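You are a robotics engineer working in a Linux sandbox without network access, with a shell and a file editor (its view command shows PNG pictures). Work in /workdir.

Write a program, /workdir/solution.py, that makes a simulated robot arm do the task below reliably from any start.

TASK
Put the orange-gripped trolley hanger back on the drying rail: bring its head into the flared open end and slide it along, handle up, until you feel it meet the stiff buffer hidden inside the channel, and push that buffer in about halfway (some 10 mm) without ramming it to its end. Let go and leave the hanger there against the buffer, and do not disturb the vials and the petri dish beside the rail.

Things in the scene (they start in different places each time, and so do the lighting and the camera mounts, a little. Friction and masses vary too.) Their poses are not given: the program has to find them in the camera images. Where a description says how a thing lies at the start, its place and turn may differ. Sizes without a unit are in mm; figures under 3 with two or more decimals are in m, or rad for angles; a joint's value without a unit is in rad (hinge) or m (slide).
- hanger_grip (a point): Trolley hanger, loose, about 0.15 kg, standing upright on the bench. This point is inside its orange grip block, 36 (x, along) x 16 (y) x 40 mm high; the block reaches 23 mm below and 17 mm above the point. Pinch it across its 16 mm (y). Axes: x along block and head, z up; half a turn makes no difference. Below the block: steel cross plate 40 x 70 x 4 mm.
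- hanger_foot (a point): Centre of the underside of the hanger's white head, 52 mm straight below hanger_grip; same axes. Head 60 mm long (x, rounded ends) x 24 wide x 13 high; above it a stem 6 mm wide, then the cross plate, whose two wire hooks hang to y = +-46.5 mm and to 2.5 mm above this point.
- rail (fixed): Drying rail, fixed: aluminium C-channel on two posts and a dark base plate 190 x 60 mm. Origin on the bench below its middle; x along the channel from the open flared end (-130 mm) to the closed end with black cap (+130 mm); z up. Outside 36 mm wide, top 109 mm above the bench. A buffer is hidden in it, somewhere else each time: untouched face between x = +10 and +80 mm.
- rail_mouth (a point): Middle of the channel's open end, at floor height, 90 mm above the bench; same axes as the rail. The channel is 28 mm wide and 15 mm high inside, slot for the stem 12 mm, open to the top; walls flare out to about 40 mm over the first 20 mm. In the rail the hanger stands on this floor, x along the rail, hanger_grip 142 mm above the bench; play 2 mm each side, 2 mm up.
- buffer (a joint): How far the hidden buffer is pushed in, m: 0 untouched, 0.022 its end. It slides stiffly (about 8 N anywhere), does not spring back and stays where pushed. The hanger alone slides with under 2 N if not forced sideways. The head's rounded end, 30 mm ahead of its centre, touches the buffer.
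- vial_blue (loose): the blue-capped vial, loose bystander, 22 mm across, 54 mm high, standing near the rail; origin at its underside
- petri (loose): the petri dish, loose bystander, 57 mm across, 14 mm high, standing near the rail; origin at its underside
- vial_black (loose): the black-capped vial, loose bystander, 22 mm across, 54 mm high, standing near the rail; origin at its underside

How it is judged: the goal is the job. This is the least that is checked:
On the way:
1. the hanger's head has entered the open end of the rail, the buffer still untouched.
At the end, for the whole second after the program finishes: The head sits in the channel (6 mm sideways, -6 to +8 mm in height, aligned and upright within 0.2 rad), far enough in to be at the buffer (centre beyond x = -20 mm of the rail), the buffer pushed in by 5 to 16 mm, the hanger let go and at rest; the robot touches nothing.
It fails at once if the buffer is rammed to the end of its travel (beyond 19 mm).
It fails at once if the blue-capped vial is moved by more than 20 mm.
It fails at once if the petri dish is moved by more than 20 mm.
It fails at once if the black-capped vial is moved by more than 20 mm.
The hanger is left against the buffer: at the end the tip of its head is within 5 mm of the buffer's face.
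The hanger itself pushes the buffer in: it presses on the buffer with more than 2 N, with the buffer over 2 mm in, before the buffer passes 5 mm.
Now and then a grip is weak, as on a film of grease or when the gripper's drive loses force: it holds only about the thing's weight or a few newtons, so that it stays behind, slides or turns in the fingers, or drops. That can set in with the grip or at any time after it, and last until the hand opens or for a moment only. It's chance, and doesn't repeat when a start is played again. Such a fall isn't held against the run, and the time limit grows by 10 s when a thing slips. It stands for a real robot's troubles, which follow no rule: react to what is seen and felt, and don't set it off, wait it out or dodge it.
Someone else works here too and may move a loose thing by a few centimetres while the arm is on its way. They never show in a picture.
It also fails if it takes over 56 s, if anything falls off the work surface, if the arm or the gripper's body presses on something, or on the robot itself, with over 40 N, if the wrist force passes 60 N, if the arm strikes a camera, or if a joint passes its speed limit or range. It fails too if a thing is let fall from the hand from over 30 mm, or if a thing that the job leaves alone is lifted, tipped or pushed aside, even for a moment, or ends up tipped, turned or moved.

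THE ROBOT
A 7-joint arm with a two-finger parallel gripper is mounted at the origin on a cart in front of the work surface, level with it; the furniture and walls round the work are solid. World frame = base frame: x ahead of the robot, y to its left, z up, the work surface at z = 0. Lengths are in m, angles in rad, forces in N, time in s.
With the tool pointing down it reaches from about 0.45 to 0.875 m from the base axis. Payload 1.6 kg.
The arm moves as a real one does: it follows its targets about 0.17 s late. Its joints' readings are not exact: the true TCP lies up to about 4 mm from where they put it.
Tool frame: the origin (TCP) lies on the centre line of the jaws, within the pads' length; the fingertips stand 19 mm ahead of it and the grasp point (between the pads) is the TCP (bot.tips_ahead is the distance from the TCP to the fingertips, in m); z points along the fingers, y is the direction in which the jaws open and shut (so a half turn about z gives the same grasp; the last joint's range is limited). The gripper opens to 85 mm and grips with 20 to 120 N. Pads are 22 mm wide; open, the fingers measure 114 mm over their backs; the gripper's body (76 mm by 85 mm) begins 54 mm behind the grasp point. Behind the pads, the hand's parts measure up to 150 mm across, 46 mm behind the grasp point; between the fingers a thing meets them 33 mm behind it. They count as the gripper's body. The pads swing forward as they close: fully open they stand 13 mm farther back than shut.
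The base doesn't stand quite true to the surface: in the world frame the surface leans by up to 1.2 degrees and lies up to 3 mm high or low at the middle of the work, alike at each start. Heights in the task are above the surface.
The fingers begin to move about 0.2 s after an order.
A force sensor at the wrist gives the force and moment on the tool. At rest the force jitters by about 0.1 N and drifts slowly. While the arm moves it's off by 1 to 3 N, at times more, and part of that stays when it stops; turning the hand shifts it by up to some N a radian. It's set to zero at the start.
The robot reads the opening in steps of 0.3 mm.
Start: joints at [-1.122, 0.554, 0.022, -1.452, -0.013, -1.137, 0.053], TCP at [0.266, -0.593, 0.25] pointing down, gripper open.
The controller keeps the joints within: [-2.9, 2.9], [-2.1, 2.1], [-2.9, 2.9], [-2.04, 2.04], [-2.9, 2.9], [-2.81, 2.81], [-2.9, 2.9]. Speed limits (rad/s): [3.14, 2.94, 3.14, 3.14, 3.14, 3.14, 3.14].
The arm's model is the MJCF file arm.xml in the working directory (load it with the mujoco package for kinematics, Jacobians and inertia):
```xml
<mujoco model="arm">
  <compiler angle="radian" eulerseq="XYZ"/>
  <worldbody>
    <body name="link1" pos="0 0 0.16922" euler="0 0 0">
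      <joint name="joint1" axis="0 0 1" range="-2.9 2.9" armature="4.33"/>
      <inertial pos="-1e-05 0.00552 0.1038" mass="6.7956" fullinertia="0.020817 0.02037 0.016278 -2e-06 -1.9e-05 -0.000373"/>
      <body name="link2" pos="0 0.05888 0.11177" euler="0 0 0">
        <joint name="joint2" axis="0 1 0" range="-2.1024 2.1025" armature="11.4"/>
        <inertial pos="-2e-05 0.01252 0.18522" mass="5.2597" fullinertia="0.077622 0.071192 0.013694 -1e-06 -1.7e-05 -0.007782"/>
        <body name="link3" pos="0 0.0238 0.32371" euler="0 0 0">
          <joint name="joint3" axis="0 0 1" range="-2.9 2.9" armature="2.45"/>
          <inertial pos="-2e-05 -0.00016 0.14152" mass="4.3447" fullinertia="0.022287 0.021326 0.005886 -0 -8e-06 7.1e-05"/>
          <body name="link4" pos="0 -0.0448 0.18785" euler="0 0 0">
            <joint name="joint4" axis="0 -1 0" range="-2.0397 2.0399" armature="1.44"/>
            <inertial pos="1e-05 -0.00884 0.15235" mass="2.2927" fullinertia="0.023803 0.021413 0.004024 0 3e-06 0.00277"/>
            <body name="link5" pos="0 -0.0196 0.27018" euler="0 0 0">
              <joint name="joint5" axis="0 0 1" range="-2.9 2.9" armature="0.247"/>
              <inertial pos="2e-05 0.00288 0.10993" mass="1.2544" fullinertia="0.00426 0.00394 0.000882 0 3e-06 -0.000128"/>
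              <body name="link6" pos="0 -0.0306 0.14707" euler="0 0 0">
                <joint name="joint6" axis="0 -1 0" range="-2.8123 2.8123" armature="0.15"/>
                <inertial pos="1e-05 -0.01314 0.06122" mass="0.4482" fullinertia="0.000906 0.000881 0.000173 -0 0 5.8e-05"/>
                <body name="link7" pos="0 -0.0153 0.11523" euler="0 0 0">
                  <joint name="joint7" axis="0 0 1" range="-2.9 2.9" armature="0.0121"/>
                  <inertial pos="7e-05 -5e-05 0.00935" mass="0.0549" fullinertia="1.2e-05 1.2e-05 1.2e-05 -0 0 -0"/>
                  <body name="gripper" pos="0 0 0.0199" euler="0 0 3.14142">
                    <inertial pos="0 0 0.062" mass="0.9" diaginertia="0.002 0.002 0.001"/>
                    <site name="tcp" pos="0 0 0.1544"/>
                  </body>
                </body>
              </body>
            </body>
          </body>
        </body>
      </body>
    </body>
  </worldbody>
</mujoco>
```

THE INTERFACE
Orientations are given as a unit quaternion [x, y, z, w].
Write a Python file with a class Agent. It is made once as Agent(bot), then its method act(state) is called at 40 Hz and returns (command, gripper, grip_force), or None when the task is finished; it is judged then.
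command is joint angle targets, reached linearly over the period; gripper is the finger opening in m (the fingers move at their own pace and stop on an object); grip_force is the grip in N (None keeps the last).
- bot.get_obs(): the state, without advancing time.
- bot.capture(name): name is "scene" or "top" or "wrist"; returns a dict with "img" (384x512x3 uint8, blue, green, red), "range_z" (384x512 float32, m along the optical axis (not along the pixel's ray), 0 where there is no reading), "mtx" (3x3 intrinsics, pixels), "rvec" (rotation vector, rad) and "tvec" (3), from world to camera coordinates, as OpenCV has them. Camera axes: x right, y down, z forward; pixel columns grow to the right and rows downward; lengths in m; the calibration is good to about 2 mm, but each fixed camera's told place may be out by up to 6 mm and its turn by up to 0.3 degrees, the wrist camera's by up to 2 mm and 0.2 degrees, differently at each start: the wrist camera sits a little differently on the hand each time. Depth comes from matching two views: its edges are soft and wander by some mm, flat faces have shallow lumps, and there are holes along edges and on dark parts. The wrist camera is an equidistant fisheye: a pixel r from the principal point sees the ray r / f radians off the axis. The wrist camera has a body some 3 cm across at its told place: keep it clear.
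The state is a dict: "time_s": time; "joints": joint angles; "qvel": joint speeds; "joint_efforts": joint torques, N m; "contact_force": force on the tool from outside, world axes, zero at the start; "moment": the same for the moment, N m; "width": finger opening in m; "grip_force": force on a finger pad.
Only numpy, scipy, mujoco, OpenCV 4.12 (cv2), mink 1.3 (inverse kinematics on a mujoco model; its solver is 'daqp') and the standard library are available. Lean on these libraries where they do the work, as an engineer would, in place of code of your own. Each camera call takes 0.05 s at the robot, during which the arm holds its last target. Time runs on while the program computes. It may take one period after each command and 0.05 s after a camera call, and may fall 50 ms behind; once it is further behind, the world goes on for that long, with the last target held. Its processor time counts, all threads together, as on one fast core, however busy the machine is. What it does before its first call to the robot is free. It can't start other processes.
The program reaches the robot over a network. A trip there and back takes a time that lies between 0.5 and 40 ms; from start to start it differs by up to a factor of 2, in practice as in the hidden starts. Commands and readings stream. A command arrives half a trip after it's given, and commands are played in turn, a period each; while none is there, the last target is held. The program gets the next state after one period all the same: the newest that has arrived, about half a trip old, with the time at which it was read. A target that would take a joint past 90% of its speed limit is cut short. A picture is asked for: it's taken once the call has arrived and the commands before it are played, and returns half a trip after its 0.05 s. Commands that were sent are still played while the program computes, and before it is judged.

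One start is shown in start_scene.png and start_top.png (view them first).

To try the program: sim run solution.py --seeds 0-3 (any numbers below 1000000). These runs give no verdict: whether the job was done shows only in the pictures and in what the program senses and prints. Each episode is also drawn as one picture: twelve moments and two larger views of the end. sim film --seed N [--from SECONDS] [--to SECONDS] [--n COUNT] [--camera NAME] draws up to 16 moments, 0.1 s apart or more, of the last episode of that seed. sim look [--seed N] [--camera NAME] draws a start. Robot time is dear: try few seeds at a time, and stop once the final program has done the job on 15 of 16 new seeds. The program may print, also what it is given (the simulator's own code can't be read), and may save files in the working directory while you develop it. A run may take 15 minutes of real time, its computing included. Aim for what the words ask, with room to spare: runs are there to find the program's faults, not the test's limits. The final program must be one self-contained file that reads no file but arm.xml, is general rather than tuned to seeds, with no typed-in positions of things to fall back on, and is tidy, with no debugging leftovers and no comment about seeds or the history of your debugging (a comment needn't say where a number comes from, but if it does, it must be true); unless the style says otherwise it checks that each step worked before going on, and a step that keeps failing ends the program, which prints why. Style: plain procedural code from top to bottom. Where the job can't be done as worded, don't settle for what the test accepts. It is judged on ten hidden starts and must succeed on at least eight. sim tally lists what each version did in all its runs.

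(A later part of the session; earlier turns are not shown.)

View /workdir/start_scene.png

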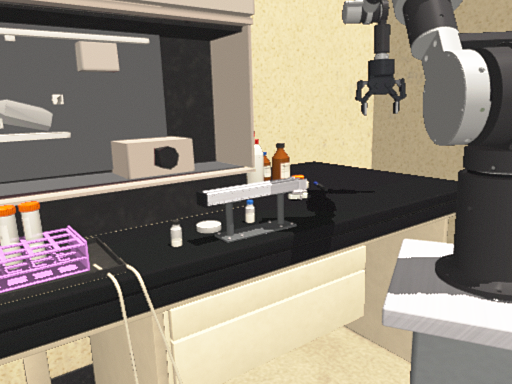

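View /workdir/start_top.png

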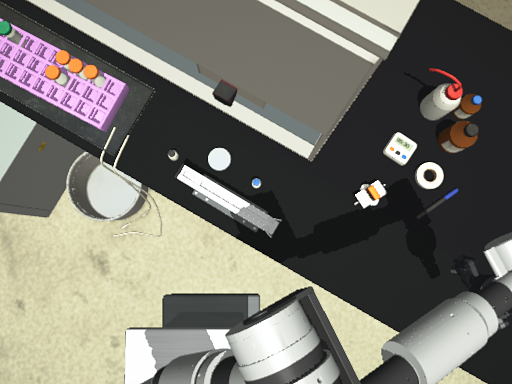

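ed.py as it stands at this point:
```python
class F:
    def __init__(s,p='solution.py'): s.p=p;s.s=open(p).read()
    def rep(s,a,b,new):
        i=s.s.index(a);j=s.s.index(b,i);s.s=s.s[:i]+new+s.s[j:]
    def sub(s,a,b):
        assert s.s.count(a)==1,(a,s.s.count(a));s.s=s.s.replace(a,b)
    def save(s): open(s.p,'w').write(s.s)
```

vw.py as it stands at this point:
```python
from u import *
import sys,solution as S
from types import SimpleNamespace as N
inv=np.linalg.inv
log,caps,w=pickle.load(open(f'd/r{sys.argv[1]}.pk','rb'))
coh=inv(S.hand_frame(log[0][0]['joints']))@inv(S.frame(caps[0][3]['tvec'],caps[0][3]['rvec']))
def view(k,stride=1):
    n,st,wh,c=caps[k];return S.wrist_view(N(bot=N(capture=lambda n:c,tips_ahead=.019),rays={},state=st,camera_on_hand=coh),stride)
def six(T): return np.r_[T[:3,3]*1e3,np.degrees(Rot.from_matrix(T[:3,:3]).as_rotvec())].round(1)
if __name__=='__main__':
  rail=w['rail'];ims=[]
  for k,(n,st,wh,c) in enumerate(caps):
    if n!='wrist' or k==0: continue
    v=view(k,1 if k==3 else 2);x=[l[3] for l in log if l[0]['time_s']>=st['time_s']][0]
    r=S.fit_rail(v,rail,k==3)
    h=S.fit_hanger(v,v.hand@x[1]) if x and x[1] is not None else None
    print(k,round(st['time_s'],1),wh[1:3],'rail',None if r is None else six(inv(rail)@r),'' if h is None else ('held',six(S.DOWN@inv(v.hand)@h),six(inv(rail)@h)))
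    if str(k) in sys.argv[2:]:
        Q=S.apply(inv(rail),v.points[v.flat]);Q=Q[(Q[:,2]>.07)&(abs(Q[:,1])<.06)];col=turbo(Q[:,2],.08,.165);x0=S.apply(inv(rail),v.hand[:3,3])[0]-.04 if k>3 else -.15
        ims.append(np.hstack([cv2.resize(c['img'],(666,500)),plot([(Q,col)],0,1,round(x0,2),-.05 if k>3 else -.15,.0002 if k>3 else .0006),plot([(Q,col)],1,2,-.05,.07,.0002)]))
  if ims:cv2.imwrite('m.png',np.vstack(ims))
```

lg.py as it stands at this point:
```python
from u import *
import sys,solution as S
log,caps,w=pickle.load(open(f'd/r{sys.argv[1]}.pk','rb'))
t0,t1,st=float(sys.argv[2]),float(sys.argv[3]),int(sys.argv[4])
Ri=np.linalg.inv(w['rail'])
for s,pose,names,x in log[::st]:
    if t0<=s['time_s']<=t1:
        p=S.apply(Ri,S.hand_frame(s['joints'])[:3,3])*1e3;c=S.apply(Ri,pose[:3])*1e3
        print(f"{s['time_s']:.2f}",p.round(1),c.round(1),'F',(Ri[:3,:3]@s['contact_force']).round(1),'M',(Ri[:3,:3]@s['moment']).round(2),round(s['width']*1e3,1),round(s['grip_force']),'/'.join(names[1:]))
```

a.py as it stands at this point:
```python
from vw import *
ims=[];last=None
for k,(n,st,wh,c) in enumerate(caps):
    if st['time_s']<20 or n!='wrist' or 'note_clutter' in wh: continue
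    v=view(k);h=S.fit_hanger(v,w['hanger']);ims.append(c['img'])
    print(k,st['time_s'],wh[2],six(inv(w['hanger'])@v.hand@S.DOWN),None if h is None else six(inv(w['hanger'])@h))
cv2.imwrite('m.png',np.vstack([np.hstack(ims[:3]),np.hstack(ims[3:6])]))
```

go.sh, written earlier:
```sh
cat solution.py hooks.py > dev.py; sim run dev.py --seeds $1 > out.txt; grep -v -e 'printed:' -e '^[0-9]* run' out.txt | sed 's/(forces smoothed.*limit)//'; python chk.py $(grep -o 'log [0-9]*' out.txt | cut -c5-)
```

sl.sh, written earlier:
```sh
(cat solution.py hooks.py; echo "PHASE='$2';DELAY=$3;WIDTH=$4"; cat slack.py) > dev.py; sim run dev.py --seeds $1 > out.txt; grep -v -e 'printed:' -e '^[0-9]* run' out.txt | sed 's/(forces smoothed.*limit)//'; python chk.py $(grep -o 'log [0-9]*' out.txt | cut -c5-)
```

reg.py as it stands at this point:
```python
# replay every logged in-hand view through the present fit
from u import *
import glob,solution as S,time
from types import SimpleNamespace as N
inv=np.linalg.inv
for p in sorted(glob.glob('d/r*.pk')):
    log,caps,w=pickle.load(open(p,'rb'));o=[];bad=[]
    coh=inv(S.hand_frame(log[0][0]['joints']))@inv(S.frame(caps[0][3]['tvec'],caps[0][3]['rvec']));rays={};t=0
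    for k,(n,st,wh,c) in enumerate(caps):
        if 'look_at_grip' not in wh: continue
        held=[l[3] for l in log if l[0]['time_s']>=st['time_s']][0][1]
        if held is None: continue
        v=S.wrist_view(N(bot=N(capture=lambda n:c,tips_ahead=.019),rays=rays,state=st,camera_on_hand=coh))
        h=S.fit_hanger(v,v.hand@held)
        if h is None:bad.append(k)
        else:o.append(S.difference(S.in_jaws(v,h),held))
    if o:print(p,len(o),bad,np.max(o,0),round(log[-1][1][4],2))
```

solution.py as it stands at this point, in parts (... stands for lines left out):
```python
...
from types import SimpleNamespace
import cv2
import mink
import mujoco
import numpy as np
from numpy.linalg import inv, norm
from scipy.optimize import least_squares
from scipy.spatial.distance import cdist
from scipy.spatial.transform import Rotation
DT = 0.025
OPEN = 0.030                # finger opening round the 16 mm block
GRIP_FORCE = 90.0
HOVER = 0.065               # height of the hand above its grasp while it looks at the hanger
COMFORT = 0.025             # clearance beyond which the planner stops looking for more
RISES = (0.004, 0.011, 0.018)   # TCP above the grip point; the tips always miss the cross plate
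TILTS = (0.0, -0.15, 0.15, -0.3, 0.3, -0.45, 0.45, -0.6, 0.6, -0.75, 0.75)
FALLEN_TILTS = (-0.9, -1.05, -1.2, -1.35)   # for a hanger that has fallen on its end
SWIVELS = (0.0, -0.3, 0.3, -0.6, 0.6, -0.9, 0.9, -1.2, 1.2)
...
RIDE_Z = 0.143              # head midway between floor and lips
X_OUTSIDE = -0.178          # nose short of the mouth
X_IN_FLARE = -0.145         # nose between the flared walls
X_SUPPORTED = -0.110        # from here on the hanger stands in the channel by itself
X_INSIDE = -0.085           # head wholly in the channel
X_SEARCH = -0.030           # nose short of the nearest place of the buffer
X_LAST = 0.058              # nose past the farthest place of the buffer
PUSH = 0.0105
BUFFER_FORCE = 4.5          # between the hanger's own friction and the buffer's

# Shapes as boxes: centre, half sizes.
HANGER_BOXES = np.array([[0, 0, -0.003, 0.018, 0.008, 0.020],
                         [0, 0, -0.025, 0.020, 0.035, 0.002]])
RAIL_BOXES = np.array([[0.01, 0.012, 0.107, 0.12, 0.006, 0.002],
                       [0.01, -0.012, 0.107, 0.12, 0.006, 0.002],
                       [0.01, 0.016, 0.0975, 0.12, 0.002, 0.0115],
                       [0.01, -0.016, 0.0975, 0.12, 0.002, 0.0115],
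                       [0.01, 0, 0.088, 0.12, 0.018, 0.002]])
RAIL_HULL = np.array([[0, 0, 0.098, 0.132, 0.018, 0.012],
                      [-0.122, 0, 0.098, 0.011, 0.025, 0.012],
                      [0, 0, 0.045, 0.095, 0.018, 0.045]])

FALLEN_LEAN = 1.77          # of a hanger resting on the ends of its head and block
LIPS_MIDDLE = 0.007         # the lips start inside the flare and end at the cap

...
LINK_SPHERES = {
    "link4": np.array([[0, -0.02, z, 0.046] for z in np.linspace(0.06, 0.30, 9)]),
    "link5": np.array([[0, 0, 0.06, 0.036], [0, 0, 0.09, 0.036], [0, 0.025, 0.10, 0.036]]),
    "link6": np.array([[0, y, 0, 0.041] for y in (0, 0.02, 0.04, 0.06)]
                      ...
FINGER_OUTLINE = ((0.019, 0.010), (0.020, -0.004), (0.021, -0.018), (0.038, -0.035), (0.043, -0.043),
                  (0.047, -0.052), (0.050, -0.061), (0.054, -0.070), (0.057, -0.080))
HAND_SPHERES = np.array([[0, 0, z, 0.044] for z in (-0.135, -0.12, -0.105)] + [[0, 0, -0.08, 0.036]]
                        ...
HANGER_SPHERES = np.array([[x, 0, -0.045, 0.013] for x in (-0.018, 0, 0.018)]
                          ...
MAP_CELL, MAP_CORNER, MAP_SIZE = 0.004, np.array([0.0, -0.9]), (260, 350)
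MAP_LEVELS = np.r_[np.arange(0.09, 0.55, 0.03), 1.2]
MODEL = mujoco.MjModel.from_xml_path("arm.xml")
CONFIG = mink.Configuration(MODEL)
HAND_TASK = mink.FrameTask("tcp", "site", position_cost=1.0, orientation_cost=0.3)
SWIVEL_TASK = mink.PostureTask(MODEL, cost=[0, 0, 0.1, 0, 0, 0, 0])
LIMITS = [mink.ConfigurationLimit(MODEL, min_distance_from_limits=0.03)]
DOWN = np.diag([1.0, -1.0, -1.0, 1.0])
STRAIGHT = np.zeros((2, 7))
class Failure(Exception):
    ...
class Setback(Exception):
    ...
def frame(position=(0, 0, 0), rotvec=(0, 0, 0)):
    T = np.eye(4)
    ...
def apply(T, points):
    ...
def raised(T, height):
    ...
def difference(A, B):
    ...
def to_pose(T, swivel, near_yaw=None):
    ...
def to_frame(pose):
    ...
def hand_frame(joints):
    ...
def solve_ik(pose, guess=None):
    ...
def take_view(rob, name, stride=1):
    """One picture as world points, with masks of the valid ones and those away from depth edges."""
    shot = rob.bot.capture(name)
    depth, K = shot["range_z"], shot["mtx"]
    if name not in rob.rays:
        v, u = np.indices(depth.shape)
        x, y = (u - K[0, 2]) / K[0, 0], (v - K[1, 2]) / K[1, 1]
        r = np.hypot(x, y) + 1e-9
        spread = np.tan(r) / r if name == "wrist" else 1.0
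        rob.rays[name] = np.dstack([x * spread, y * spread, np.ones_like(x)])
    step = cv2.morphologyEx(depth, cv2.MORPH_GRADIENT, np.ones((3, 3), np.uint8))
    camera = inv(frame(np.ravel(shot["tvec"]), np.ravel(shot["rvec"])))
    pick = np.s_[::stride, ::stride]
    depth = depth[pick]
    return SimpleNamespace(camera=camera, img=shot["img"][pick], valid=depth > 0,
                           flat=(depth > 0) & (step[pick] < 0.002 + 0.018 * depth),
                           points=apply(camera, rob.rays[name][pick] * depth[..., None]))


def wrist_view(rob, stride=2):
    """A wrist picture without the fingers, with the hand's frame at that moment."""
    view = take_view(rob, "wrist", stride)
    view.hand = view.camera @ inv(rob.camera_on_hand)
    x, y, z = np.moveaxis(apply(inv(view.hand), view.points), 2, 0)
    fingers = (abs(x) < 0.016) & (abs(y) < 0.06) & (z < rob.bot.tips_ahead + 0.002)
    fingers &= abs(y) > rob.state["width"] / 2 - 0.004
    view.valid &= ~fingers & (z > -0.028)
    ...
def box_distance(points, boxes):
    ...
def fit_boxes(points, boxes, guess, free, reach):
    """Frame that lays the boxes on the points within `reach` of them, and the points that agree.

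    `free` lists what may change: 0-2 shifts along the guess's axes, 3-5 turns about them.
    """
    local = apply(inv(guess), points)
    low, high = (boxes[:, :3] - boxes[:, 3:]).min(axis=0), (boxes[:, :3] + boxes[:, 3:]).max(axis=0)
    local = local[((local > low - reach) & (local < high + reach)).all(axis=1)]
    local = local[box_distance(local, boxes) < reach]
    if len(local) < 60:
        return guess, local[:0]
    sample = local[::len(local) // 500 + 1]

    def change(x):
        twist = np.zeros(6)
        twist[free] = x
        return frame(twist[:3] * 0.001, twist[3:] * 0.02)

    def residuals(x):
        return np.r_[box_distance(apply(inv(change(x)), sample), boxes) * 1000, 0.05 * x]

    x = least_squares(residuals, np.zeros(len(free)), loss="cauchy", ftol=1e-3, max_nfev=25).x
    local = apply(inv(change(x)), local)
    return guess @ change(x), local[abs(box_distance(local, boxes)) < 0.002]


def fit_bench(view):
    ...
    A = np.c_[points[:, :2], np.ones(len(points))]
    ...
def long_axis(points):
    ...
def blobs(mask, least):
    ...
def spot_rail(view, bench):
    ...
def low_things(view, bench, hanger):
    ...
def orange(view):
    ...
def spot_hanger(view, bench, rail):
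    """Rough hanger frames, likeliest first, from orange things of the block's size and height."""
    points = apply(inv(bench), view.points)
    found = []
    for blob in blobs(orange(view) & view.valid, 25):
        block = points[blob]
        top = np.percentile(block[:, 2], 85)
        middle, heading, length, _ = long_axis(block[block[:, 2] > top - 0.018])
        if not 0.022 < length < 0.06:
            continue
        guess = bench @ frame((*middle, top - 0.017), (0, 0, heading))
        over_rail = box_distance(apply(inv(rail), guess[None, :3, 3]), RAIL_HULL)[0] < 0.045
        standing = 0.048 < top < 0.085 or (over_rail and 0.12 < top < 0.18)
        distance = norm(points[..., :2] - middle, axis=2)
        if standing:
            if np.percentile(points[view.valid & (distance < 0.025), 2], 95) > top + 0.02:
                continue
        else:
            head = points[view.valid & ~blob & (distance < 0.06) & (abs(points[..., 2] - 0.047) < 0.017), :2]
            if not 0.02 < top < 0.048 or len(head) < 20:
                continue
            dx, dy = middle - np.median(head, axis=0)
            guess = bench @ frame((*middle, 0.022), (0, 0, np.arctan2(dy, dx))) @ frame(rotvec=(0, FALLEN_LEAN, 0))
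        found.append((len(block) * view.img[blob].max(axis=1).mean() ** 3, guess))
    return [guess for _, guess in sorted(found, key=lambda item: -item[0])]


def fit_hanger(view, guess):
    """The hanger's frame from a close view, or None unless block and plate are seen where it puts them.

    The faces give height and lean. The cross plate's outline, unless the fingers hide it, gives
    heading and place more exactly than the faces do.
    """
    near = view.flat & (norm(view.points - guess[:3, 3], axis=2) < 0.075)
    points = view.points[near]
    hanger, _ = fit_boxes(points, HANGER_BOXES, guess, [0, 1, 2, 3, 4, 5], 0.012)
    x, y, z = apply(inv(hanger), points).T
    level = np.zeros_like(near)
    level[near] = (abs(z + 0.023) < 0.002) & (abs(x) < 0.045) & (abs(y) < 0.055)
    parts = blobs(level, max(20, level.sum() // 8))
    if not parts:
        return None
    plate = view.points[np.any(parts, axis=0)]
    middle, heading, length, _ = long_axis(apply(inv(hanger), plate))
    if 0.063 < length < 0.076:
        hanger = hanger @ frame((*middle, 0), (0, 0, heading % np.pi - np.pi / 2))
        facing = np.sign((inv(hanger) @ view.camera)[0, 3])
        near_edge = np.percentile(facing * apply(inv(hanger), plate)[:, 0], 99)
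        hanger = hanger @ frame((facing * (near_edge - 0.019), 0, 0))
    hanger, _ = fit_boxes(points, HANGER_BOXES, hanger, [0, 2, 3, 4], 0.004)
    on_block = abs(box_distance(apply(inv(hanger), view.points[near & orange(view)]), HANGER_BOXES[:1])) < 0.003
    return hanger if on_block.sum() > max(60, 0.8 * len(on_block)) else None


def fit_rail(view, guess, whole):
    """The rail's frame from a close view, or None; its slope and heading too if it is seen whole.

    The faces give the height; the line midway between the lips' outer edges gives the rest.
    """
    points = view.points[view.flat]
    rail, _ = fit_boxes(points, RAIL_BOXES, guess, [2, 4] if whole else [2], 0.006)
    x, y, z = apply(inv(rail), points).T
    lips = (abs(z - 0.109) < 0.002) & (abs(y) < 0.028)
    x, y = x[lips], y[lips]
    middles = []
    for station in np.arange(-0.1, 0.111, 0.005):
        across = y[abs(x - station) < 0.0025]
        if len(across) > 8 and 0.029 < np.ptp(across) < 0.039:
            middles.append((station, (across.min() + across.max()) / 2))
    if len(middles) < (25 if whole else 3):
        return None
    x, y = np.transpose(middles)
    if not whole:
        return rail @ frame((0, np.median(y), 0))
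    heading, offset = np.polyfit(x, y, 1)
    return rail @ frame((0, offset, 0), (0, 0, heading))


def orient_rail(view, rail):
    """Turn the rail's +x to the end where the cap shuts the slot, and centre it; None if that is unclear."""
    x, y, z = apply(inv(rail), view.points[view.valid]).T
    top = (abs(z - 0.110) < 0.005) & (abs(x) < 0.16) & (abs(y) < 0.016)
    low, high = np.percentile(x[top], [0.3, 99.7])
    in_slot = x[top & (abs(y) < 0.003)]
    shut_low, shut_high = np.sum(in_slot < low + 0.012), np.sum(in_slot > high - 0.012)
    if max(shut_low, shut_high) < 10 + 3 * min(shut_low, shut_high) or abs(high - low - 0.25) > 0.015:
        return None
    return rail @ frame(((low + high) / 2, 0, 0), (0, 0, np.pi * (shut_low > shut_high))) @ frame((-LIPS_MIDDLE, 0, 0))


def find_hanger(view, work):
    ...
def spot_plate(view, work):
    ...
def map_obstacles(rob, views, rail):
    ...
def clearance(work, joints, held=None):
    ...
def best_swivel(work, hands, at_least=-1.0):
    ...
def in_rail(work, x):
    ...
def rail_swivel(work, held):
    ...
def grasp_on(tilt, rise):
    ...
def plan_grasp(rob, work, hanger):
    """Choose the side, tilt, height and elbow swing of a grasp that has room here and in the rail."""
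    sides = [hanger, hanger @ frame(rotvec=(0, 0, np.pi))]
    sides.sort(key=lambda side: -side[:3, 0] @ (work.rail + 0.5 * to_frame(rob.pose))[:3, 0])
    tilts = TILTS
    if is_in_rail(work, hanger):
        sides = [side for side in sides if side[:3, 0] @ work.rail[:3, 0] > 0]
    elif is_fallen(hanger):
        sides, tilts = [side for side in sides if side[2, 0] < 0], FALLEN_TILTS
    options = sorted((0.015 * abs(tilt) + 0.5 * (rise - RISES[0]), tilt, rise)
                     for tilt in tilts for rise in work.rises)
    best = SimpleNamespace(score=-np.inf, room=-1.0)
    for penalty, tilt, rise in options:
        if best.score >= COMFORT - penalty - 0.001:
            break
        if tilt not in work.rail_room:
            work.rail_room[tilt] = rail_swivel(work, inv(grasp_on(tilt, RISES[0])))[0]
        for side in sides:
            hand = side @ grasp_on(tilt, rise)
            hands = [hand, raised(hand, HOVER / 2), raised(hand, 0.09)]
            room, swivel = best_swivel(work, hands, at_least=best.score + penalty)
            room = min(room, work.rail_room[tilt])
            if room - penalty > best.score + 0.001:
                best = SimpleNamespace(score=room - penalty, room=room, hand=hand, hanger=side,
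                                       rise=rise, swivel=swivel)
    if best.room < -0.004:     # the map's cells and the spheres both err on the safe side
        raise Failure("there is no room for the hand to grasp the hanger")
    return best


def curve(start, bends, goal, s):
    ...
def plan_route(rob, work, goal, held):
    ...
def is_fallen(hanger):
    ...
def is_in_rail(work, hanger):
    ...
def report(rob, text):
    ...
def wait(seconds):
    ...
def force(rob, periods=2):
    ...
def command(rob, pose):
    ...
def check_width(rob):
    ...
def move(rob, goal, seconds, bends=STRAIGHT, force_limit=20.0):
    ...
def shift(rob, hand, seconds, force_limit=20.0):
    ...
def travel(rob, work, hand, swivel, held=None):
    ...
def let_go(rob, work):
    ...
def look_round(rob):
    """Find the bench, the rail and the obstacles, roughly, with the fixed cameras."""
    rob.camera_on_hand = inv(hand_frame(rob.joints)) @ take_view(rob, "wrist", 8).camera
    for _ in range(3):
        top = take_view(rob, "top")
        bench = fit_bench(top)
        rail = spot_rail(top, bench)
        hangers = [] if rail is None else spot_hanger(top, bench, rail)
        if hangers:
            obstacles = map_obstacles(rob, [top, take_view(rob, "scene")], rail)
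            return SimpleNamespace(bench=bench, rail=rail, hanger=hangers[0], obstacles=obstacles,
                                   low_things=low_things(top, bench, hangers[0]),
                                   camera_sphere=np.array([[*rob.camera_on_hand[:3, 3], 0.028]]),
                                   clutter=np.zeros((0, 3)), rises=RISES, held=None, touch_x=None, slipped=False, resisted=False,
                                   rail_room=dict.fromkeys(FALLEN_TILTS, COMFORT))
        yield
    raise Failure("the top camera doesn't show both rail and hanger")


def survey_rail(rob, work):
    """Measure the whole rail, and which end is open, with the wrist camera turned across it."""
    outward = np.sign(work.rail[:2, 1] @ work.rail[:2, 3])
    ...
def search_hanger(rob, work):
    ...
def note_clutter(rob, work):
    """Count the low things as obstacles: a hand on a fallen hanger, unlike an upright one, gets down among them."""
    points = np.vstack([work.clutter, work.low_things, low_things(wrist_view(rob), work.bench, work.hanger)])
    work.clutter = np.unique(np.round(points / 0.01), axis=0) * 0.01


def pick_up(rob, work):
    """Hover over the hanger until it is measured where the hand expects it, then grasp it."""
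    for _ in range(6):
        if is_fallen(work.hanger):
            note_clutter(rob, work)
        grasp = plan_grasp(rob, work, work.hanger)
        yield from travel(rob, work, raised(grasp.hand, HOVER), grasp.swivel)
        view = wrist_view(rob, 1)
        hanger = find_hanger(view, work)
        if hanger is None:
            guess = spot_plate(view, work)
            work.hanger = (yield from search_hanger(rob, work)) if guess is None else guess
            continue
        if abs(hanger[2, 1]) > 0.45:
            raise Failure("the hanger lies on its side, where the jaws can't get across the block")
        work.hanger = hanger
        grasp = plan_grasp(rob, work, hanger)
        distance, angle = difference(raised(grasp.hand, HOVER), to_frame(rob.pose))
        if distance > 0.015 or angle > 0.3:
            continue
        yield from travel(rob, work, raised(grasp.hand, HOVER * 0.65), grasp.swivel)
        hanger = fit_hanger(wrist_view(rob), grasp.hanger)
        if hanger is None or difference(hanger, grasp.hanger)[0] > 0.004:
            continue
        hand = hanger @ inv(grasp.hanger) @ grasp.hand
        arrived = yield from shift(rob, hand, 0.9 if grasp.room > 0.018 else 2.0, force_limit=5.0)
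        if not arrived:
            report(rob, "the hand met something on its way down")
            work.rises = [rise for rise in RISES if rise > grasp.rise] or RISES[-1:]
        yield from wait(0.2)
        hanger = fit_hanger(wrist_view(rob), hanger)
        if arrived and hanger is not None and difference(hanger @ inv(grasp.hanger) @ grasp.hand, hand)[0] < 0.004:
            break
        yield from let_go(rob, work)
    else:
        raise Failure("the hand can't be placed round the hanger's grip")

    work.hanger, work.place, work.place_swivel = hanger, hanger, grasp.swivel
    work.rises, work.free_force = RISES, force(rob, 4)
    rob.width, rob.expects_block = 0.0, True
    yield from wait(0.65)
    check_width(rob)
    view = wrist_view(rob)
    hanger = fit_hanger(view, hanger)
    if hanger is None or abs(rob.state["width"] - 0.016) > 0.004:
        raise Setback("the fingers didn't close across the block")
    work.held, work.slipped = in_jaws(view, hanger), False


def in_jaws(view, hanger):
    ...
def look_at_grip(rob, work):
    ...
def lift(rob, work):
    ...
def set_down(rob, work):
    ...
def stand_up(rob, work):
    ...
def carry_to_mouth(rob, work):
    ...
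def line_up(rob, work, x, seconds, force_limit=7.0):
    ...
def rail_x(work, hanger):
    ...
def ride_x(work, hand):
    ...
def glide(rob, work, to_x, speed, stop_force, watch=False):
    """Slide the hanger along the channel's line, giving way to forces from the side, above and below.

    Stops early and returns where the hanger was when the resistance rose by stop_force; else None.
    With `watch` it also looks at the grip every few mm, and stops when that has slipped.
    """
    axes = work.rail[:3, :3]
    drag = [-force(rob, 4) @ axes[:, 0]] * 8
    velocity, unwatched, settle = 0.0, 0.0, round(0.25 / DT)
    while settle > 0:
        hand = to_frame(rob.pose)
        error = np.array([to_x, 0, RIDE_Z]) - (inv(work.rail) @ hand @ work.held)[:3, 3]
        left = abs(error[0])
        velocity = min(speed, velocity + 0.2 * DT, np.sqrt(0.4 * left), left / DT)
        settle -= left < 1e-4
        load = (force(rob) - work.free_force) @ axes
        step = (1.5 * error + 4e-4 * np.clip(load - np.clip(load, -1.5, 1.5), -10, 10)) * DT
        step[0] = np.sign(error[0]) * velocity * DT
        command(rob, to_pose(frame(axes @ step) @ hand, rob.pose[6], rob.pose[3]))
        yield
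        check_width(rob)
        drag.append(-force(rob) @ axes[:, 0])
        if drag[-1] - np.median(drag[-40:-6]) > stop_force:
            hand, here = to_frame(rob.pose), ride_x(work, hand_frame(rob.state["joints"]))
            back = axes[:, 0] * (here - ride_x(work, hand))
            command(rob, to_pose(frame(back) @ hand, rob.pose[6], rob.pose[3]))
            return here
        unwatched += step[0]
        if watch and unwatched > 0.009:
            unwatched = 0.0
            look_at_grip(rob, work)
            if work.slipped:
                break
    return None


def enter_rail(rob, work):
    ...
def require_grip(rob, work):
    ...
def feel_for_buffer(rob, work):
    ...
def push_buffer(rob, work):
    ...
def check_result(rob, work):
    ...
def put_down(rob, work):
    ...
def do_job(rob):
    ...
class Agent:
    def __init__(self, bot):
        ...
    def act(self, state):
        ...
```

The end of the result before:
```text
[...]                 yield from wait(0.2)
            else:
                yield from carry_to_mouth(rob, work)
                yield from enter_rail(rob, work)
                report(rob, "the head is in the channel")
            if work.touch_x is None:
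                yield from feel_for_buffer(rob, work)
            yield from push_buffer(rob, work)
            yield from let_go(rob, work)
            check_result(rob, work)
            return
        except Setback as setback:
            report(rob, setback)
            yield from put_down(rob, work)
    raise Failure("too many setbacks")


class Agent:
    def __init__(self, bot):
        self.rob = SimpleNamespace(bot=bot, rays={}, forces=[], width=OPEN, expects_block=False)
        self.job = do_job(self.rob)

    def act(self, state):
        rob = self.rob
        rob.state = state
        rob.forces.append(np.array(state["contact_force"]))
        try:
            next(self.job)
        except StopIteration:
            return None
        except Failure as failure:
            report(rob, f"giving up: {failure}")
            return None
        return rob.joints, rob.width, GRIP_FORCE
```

```bash
cd /workdir; python - <<'E'
from ed import F
f=F()
f.sub("within `reach` of them, and the points that agree.","within `reach` of them.")
f.sub("        return guess, local[:0]\n","        return guess\n")
f.sub("""    local = apply(inv(change(x)), local)
    return guess @ change(x), local[abs(box_distance(local, boxes)) < 0.002]""","    return guess @ change(x)")
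f.s=f.s.replace(", _ = fit_boxes"," = fit_boxes")
f.sub("""        if drag[-1] - np.median(drag[-40:-6]) > stop_force:""","""        rise, total = drag[-1] - np.median(drag[-40:-6]), drag[-1] + work.free_force @ axes[:, 0]
        if rise > stop_force or total > stop_force + 2.0:""")
f.rep("            obstacles = map_obstacles(","        yield\n    raise Failure(\"the top camera",'''            return SimpleNamespace(
                bench=bench, rail=rail, hanger=hangers[0],
                obstacles=map_obstacles(rob, [top, take_view(rob, "scene")], rail),
                low_things=low_things(top, bench, hangers[0]),
                clutter=np.zeros((0, 3)),       # the low things that count as obstacles just now
                camera_sphere=np.array([[*rob.camera_on_hand[:3, 3], 0.028]]),
                rail_room={},                   # clearance along the rail, by the hand's tilt
                rises=RISES,                    # grasp heights that haven't been blocked
                place=None, place_swivel=None,  # where the hanger can be set down
                held=None, slipped=False,       # the hanger's frame in the hand
                free_force=None,                # the force reading with nothing touched
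                touch_x=None, resisted=False)   # where the buffer was met, and whether it pushed back
''')
f.sub("""        if tilt not in work.rail_room:
""","""        if tilt in TILTS and tilt not in work.rail_room:
""")
f.sub("room = min(room, work.rail_room[tilt])","room = min(room, work.rail_room.get(tilt, COMFORT))")
f.sub('''"""Count the low things as obstacles: a hand on a fallen hanger, unlike an upright one, gets down among them."""''','''"""Count the low things as obstacles, since a hand on a fallen hanger gets down among them."""''')
f.sub("    return rail @ frame(((low + high) / 2, 0, 0), (0, 0, np.pi * (shut_low > shut_high))) @ frame((-LIPS_MIDDLE, 0, 0))","    lips = rail @ frame(((low + high) / 2, 0, 0), (0, 0, np.pi * (shut_low > shut_high)))\n    return lips @ frame((-LIPS_MIDDLE, 0, 0))")
f.sub("            guess = bench @ frame((*middle, 0.022), (0, 0, np.arctan2(dy, dx))) @ frame(rotvec=(0, FALLEN_LEAN, 0))","            guess = bench @ frame((*middle, 0.022), (0, 0, np.arctan2(dy, dx)))\n            guess = guess @ frame(rotvec=(0, FALLEN_LEAN, 0))")
f.sub("    on_block = abs(box_distance(apply(inv(hanger), view.points[near & orange(view)]), HANGER_BOXES[:1])) < 0.003","    block = apply(inv(hanger), view.points[near & orange(view)])\n    on_block = abs(box_distance(block, HANGER_BOXES[:1])) < 0.003")
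f.sub("""        hanger = fit_hanger(wrist_view(rob), hanger)
        if arrived and hanger is not None and difference(hanger @ inv(grasp.hanger) @ grasp.hand, hand)[0] < 0.004:
""","""        aimed_at, hanger = hanger, fit_hanger(wrist_view(rob), hanger)
        if arrived and hanger is not None and difference(hanger, aimed_at)[0] < 0.004:
""")
f.save()
E
awk 'length>112' solution.py; python -m pyflakes solution.py 2>&1 | head
cp hooks.py hooks0.py
for t in -0.75 0.6; do cp hooks0.py hooks.py; echo "TILTS=($t,)" >> hooks.py; sh go.sh 104; done; cp hooks0.py hooks.py; sh sl.sh 105 feel_for_buffer 3.5 0.0162
```

```text
            best = SimpleNamespace(cost=seconds + 500 * lack, bends=bends, lack=lack, room=room, seconds=seconds)
seed 104: ran (37.21 s, 0.8 s of it while the program computed)
  peaks : {'wrist_N': 10.54, 'joint_speed': 0.66}
      9.6 s: grasped the hanger
     10.2 s: the hanger has slid out of the grasp
     15.8 s: grasped the hanger
     16.4 s: the hanger slipped by 11.7 mm and 0.00 rad
     16.4 s: the grip is too weak to lift the hanger
     21.9 s: grasped the hanger
     28.3 s: the head is in the channel
     32.2 s: met the buffer with the hanger at x = -0.3 mm
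     35.8 s: done: the hanger stands 10.6 mm past its first touch of the buffer
    log 13524
seed 104 drawn, picture: /workdir/pics/film_46_104.png
13524 before [(31, 56), (78, 90), (124, 127), (134, 138)] after [(39, 63), (73, 86), (121, 123)] hanger [ 10.3  -0.6 142.2] tilt -0.76
     {'ente': ([-1.0, -0.8, -0.5], [0.6, 1.3, 0.8]), 'feel': ([-8.4, -0.4, -0.7], [0.5, 1.7, 2.1]), 'push': ([-8.8, -0.9, -0.4], [-2.2, 1.1, 2.5])}
seed 104: ran (26.29 s, 1.06 s of it while the program computed)
  peaks : {'wrist_N': 12.12, 'joint_speed': 0.53}
      8.7 s: grasped the hanger
     17.1 s: the head is in the channel
     21.3 s: met the buffer with the hanger at x = 3.2 mm
     24.9 s: done: the hanger stands 9.2 mm past its first touch of the buffer
    log 13524
seed 104 drawn, picture: /workdir/pics/film_47_104.png
13524 before [(31, 55), (77, 90), (124, 127), (134, 137)] after [(28, 66), (78, 91)] hanger [ 12.4  -0.5 142.1] tilt 0.6
     {'ente': ([-0.9, -0.9, -0.8], [0.7, 0.9, 0.8]), 'feel': ([-7.5, -1.7, -1.0], [0.9, 0.7, 1.3]), 'push': ([-8.8, -0.8, -1.8], [-4.6, 0.9, 0.9])}
seed 105: ran (31.47 s, 0.2 s of it while the program computed)
  peaks : {'wrist_N': 15.54, 'joint_speed': 0.58}; upsets: ['hanger was moved 29 mm at 4.5 s']
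      8.8 s: grasped the hanger
     15.4 s: the head is in the channel
       SLACK at 18.95
     19.8 s: the hanger slipped by 10.3 mm and 0.00 rad
     20.1 s: the grip doesn't hold
     25.0 s: grasped the hanger
     26.5 s: met the buffer with the hanger at x = 5.7 mm
     30.1 s: done: the hanger stands 9.5 mm past its first touch of the buffer
    log 11195
seed 105 drawn, picture: /workdir/pics/film_48_105.png
11195 before [(33, 56), (79, 92), (124, 126), (134, 136)] after [(32, 69), (82, 92), (127, 129), (135, 136)] hanger [ 15.2  -1.3 142.2] tilt -0.01
     {'ente': ([-0.6, -0.4, -2.3], [0.9, 0.9, -1.0]), 'feel': ([-8.3, -0.8, -2.9], [1.1, 0.9, 0.4]), 'push': ([-8.6, -0.9, -4.1], [-2.4, 0.5, -1.3])}
```

```bash
cd /workdir; python - <<'E'
from ed import F
f=F()
f.sub("            best = SimpleNamespace(cost=seconds + 500 * lack, bends=bends, lack=lack, room=room, seconds=seconds)","            best = SimpleNamespace(cost=seconds + 500 * lack, bends=bends, lack=lack, room=room,\n                                   seconds=seconds)")
f.save()
E
echo "TILTS=(-0.75,)" >> hooks.py; sh go.sh 104; cp hooks0.py hooks.py; python reg.py | grep 13524
```

```text
seed 104: stopped at 56.00 s: out of time (56.0 s, 0.67 s of it while the program computed)
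  peaks : {'wrist_N': 18.9, 'joint_speed': 0.68}
      9.5 s: grasped the hanger
     14.7 s: the head caught at the mouth
     17.9 s: the head caught at the mouth
     21.3 s: the head caught at the mouth
     22.6 s: the head doesn't go into the channel
     30.5 s: the fingers didn't close across the block
     35.3 s: grasped the hanger
     40.5 s: the head caught at the mouth
     43.8 s: the head caught at the mouth
     47.1 s: the head caught at the mouth
     48.5 s: the head doesn't go into the channel
seed 104 drawn, picture: /workdir/pics/film_49_104.png
d/r13524.pk 14 [] [0.0004 0.0131] 0.6
```

```bash
cd /workdir; cat >> hooks.py <<'E'
TILTS=(-0.75,)
_rp=report
def report(rob,t):
    _rp(rob,t)
    if 'caught at' in str(t) or 'in the channel' in str(t): raise Failure('x')
E
sh go.sh 104 2>&1 | head -12; cp hooks0.py hooks.py; python vw.py 13524 7 10 11; python lg.py 13524 13.3 15 4 | cut -c1-110
```

View /workdir/m.png

```text
seed 104: ran (17.39 s, 0.83 s of it while the program computed)
  peaks : {'wrist_N': 11.45, 'joint_speed': 0.68}
     10.9 s: grasped the hanger
     16.1 s: the head caught at the mouth
     16.1 s: giving up: x
    log 13524
seed 104 drawn, picture: /workdir/pics/film_50_104.png
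13524 before [(32, 55), (77, 90), (124, 127), (134, 135)] after [(27, 48), (74, 85), (119, 128)] hanger [-169.7    1.1  142.4] tilt -0.76
     {'ente': ([-11.1, -5.3, -5.4], [0.6, 0.6, 2.1])}
3 3.3 ['wrist_view', 'survey_rail'] rail [-0.  -0.  -0.1  0.  -0.1 -0. ] 
4 7.4 ['wrist_view', 'pick_up'] rail None 
5 8.2 ['wrist_view', 'pick_up'] rail None 
6 9.0 ['wrist_view', 'pick_up'] rail None 
7 10.2 ['wrist_view', 'pick_up'] rail None 
8 10.9 ['wrist_view', 'pick_up'] rail None ('held', array([-3.6, -1.4, -2.8,  0.3, 43.2, -0.3]), array([-329.6,  -68.3,   49.5,    0.6,    0.2,  -20.8]))
9 11.6 ['wrist_view', 'look_at_grip'] rail None ('held', array([-3.5, -0.9, -2.9,  0. , 43.2, -0.1]), array([-329.9,  -68.1,   60.9,    0.3,    0.3,  -20.7]))
10 12.7 ['wrist_view', 'look_at_grip'] rail None ('held', array([-3.5, -0.8, -3. , -0.7, 43.1, -2.5]), array([-328.1,  -68.8,  141.7,    0.5,    0.1,  -23.1]))
11 14.1 ['wrist_view', 'look_at_grip'] rail None ('held', array([-3.5, -1.6, -2.9,  0.3, 43.3,  0.1]), array([-178.3,   -0.6,  143.4,    0.2,    0.1,    0.2]))
12 14.7 ['wrist_view', 'look_at_grip'] rail None ('held', array([-3.4, -0.7, -3.1, -0.5, 43.2, -1.6]), array([-169.7,    1.1,  142.4,    0.2,   -0.1,   -1.6]))
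13.31 [-296.5  -53.7  147. ] [-245.7  -30.3  147.3] F [ 0.1  1.1 -0.9] M [ 0.18  0.64 -0.02] 14.9 88 carry_to_
13.41 [-273.9  -43.5  147.1] [-220.1  -18.5  147.4] F [-0.1  1.4 -0.6] M [ 0.17  0.62 -0.02] 14.9 88 carry_to_
13.51 [-248.4  -31.9  147.2] [-199.    -8.7  147.5] F [-0.3  1.9 -2.3] M [ 0.14  0.6  -0.  ] 14.9 88 carry_to_
13.61 [-223.3  -20.7  148. ] [-184.9   -2.1  147.5] F [ 0.6  1.5 -1.4] M [ 0.09  0.6  -0.01] 14.9 88 carry_to_
13.71 [-202.3  -11.1  148.4] [-178.4    0.9  147.5] F [1.5 2.  0. ] M [0.08 0.56 0.01] 14.9 88 carry_to_mouth/
13.81 [-187.6   -4.2  148.4] [-177.3    1.4  147.5] F [ 0.8  2.  -0.4] M [0.07 0.58 0.01] 14.9 88 carry_to_mou
13.91 [-179.9   -0.6  148.4] [-177.3    1.4  147.5] F [ 1.8  1.8 -1.2] M [0.05 0.56 0.01] 14.9 88 carry_to_mou
14.01 [-177.7    0.6  148.1] [-177.3    1.4  147.5] F [ 0.6  1.8 -0.7] M [ 0.02  0.61 -0.  ] 14.9 88 carry_to_
14.19 [-177.9    1.1  147.7] [-177.2    1.4  147.5] F [ 0.4  1.8 -0.6] M [ 0.03  0.63 -0.02] 14.9 88 enter_rai
14.29 [-177.9    1.2  147.6] [-175.6    1.4  147.5] F [ 0.4  2.  -0.4] M [ 0.02  0.62 -0.02] 14.9 88 enter_rai
14.39 [-177.5    1.3  147.6] [-172.3    1.4  147.5] F [ 0.4  1.6 -0.6] M [ 0.03  0.65 -0.01] 14.9 88 enter_rai
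14.49 [-175.5    1.6  147.6] [-168.9    1.4  147.5] F [ 0.1  1.5 -0.9] M [ 0.02  0.61 -0.02] 14.9 88 enter_rai
14.59 [-172.4    1.7  147. ] [-167.4    1.4  147.5] F [ 0.7  1.5 -0.5] M [ 0.01  0.63 -0.01] 14.9 88 enter_rai
14.77 [-167.9    1.7  147.1] [-167.2    1.4  147.5] F [ 0.2  1.8 -0.8] M [ 0.02  0.62 -0.03] 14.9 88 enter_rai
14.87 [-167.3    1.6  147.4] [-165.7    1.4  147.5] F [-0.2  1.9 -0.5] M [ 0.    0.63 -0.03] 14.9 88 enter_rai
14.97 [-167.     1.5  147.4] [-161.6    1.4  147.5] F [-0.1  2.  -0.8] M [ 0.03  0.63 -0.03] 14.9 88 enter_rai
```

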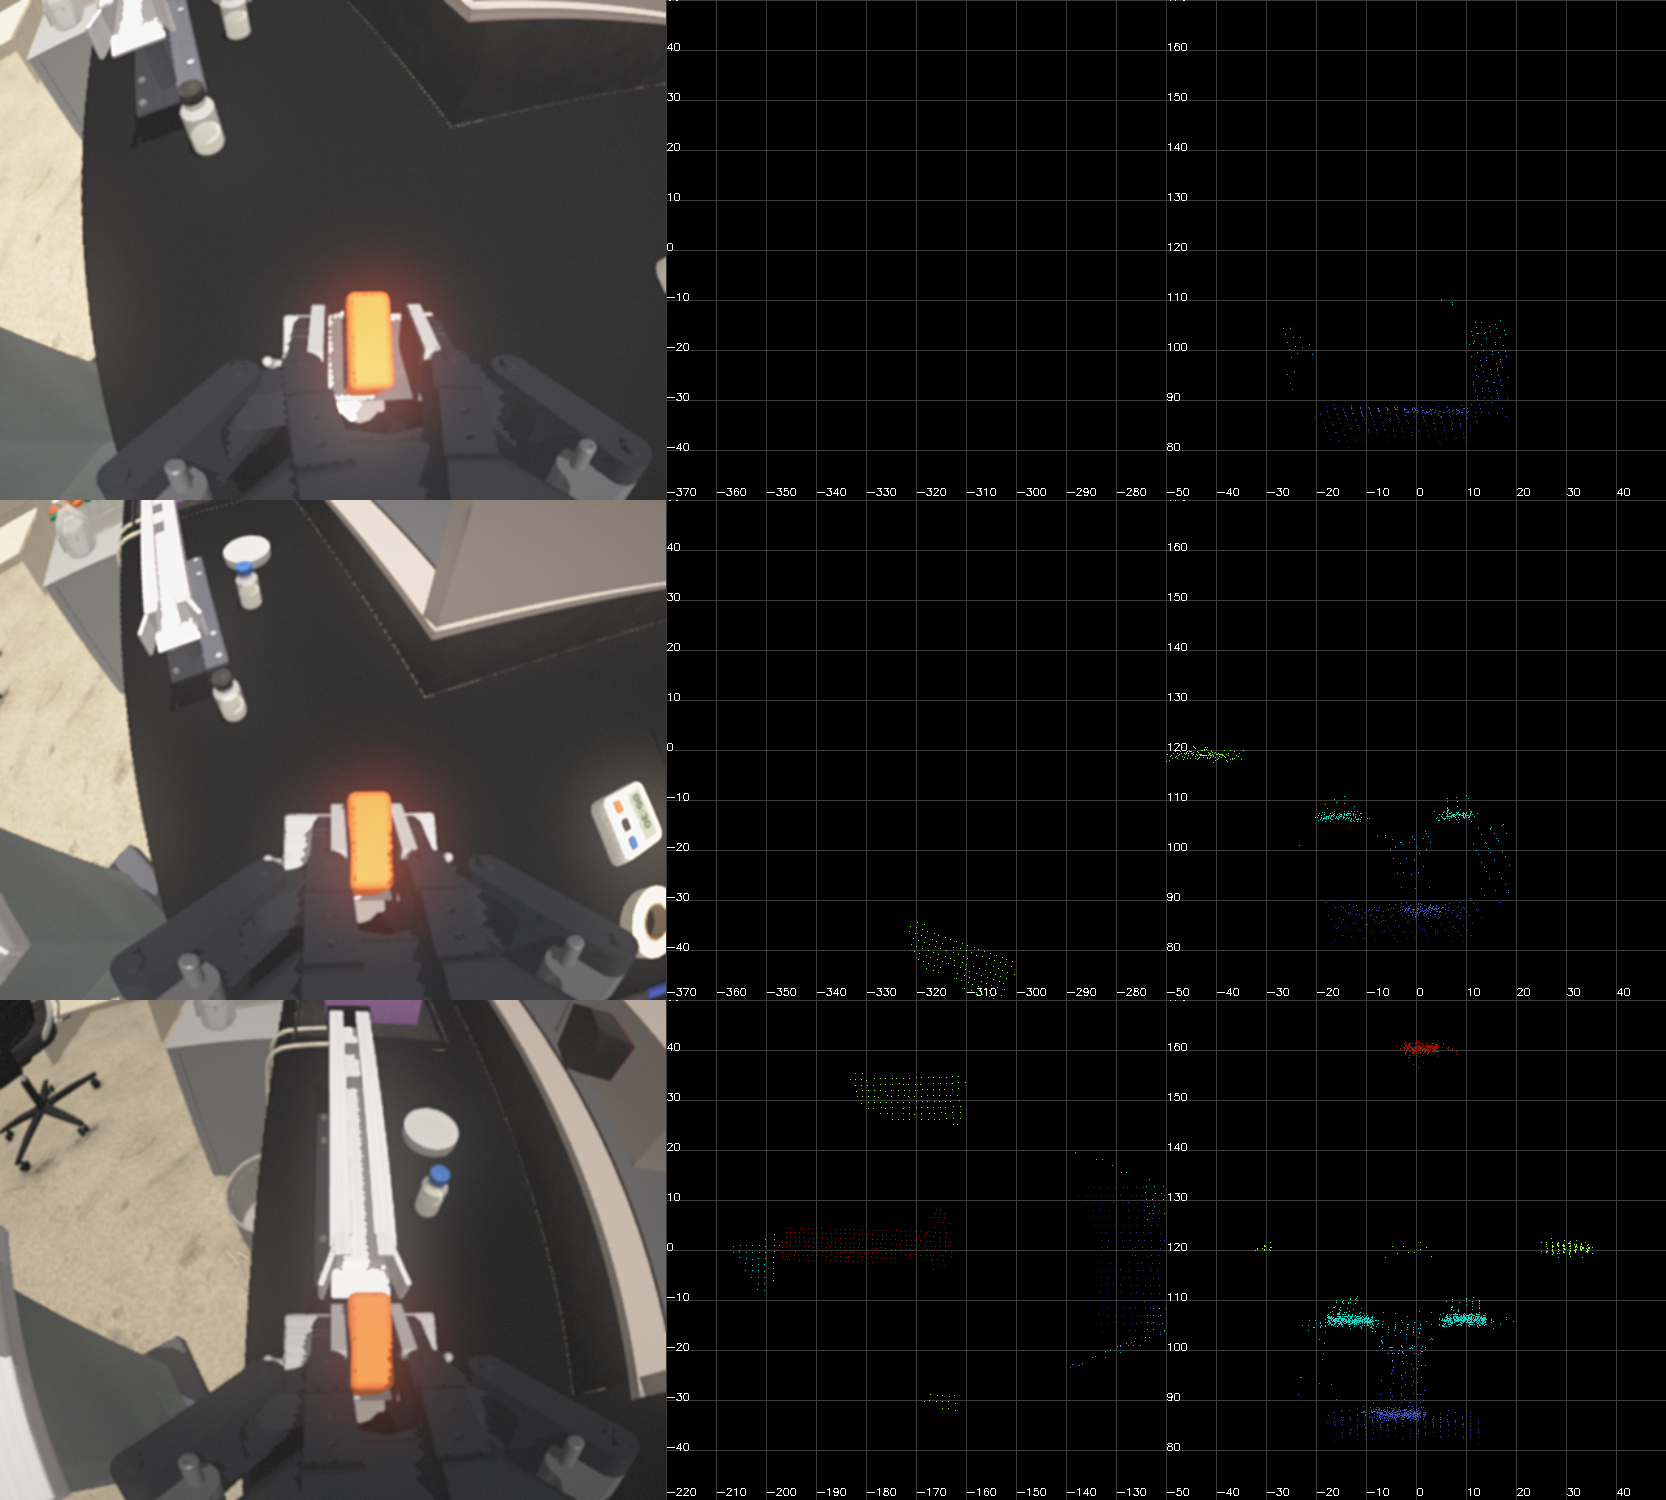

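```bash
cd /workdir; python - <<'E'
from ed import F
f=F()
f.rep("RAIL_BOXES = np","RAIL_HULL =","")
f.sub("[0, 0, -0.025, 0.020, 0.035, 0.002]])","[0, 0, -0.023, 0.020, 0.035, 0.0]])     # the block, and the plate's top")
f.rep("def fit_rail","def orient_rail",'''def fit_rail(view, guess, whole):
    """The rail's frame from a close view, or None; its slope and heading too if it is seen whole.

    Slices across it each give the height of the lips and the middle between their outer edges.
    """
    x, y, z = apply(inv(guess), view.points[view.flat]).T
    lips = (abs(x) < 0.11) & (abs(y) < 0.028) & (z > 0.099) & (z < 0.116)
    x, y, z = x[lips], y[lips], z[lips]
    slices = []
    for station in np.arange(-0.1, 0.105, 0.008):
        inside = abs(x - station) < 0.004
        if inside.sum() > 12:
            top = np.median(z[inside])
            across = y[inside & (abs(z - top) < 0.002)]
            if len(across) > 8 and 0.029 < np.ptp(across) < 0.039:
                slices.append((station, (across.min() + across.max()) / 2, top - 0.109))
    if len(slices) < (16 if whole else 2):
        return None
    slices = np.array(slices)
    if not whole:
        return guess @ frame((0, *np.median(slices[:8, 1:], axis=0)))
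    (heading, slope), offset = np.polyfit(slices[:, 0], slices[:, 1:], 1)
    return guess @ frame((0, *offset), (0, -slope, heading))


''')
f.save()
f=F('reg.py')
f.sub("        if h is None:bad","        r0=[l[3] for l in log if l[0]['time_s']>=st['time_s']][0][0];r=S.fit_rail(v,r0,False)\n        if 'lift' not in wh and 'carry_to_mouth' not in wh: rr.append(None if r is None else tuple(((inv(r0)@r)[1:3,3]*1e3).round(1).tolist()))\n        if h is None:bad")
f.sub("o=[];bad=[]","o=[];bad=[];rr=[]")
f.sub("round(log[-1][1][4],2))","round(log[-1][1][4],2),'railnone',sum(r is None for r in rr),np.abs([r for r in rr if r] or [[0,0]]).max(0),sv)")
f.sub("    for k,(n","    v=S.wrist_view(N(bot=N(capture=lambda n:caps[3][3],tips_ahead=.019),rays=rays,state=caps[3][1],camera_on_hand=coh),1);r=S.orient_rail(v,S.fit_rail(v,S.spot_rail(v,S.fit_bench(v)),True));sv=np.degrees(Rot.from_matrix((inv(w['rail'])@r)[:3,:3]).as_rotvec()).round(2)\n    for k,(n")
f.save()
E
python reg.py; for t in -0.75 -0.6; do cp hooks0.py hooks.py; echo "TILTS=($t,)" >> hooks.py; sh go.sh 104; done; cp hooks0.py hooks.py
```

```text
d/r11195.pk 17 [] [0.0017 0.0053] -0.01 railnone 0 [0.2 0.5] [0.   0.05 0.01]
d/r11516.pk 4 [] [0.0008 0.0055] 0.89 railnone 0 [0.  0.2] [0.   0.11 0.07]
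d/r13215.pk 14 [] [0.0009 0.0123] -0.0 railnone 0 [0.4 0.6] [-0.    0.06  0.03]
d/r13340.pk 17 [] [0.0003 0.0108] -0.01 railnone 0 [0.2 0.6] [-0.    0.03  0.  ]
d/r13469.pk 18 [] [0.0003 0.0096] -0.0 railnone 0 [0.3 0.5] [-0.   -0.    0.08]
d/r13524.pk 4 [] [0.002  0.0039] -0.76 railnone 0 [1.9 3. ] [0.   0.11 0.02]
d/r13857.pk 19 [] [0.0005 0.0073] -0.02 railnone 0 [0.3 0.6] [0.   0.11 0.02]
d/r14409.pk 13 [] [0.0017 0.009 ] -0.32 railnone 0 [0.5 0.3] [-0.    0.14  0.05]
d/r14571.pk 15 [] [0.0004 0.0085] -0.0 railnone 0 [0.3 0.4] [-0.    0.12 -0.02]
d/r15286.pk 14 [] [0.0004 0.0175] -0.0 railnone 0 [0.4 0.6] [0.   0.06 0.05]
d/r15394.pk 20 [] [0.0005 0.0134] -0.01 railnone 0 [0.4 0.6] [0.01 0.03 0.12]
d/r15468.pk 16 [] [0.0003 0.0088] -0.16 railnone 0 [0.4 0.4] [ 0.    0.15 -0.02]
d/r15815.pk 13 [] [0.0007 0.0067] 0.44 railnone 0 [0.2 0.3] [-0.    0.15  0.03]
d/r16766.pk 16 [] [0.0004 0.0094] -0.01 railnone 0 [0.2 0.4] [ 0.    0.12 -0.06]
d/r17257.pk 16 [] [0.0007 0.0091] 0.0 railnone 0 [0.2 0.6] [-0.01 -0.03  0.04]
d/r18371.pk 22 [] [0.0006 0.0153] -0.01 railnone 0 [0.3 0.6] [0.   0.06 0.03]
d/r18504.pk 19 [] [0.0006 0.0148] -0.0 railnone 0 [0.4 0.5] [0.   0.06 0.02]
seed 104: ran (24.79 s, 0.68 s of it while the program computed)
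  peaks : {'wrist_N': 8.22, 'joint_speed': 0.68}
      9.5 s: grasped the hanger
     15.9 s: the head is in the channel
     19.9 s: met the buffer with the hanger at x = 0.1 mm
     23.4 s: done: the hanger stands 9.5 mm past its first touch of the buffer
    log 13524
seed 104 drawn, picture: /workdir/pics/film_51_104.png
13524 before [(32, 55), (77, 91), (124, 127), (134, 138)] after [(38, 61), (74, 87), (121, 123), (131, 132)] hanger [  9.6  -1.7 142.2] tilt -0.75
     {'ente': ([-0.6, -0.7, -0.6], [0.8, 1.1, 0.6]), 'feel': ([-8.6, -1.1, -0.9], [0.7, 0.8, 2.1]), 'push': ([-8.6, -0.6, -0.6], [-1.9, 0.3, 2.8])}
seed 104: stopped at 56.00 s: out of time (56.0 s, 0.7 s of it while the program computed)
  peaks : {'wrist_N': 9.23, 'joint_speed': 0.7}
     14.2 s: the fingers didn't close across the block
     30.6 s: grasped the hanger
     37.0 s: the head is in the channel
     41.2 s: met the buffer with the hanger at x = 4.7 mm
     44.2 s: the hanger stands short of its goal
     47.7 s: grasped the hanger
     51.1 s: the hanger stands short of its goal
     54.7 s: grasped the hanger
     54.7 s: the hanger slipped by 2.8 mm and 0.00 rad
     55.4 s: the grip doesn't hold
seed 104 drawn, picture: /workdir/pics/film_52_104.png
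```

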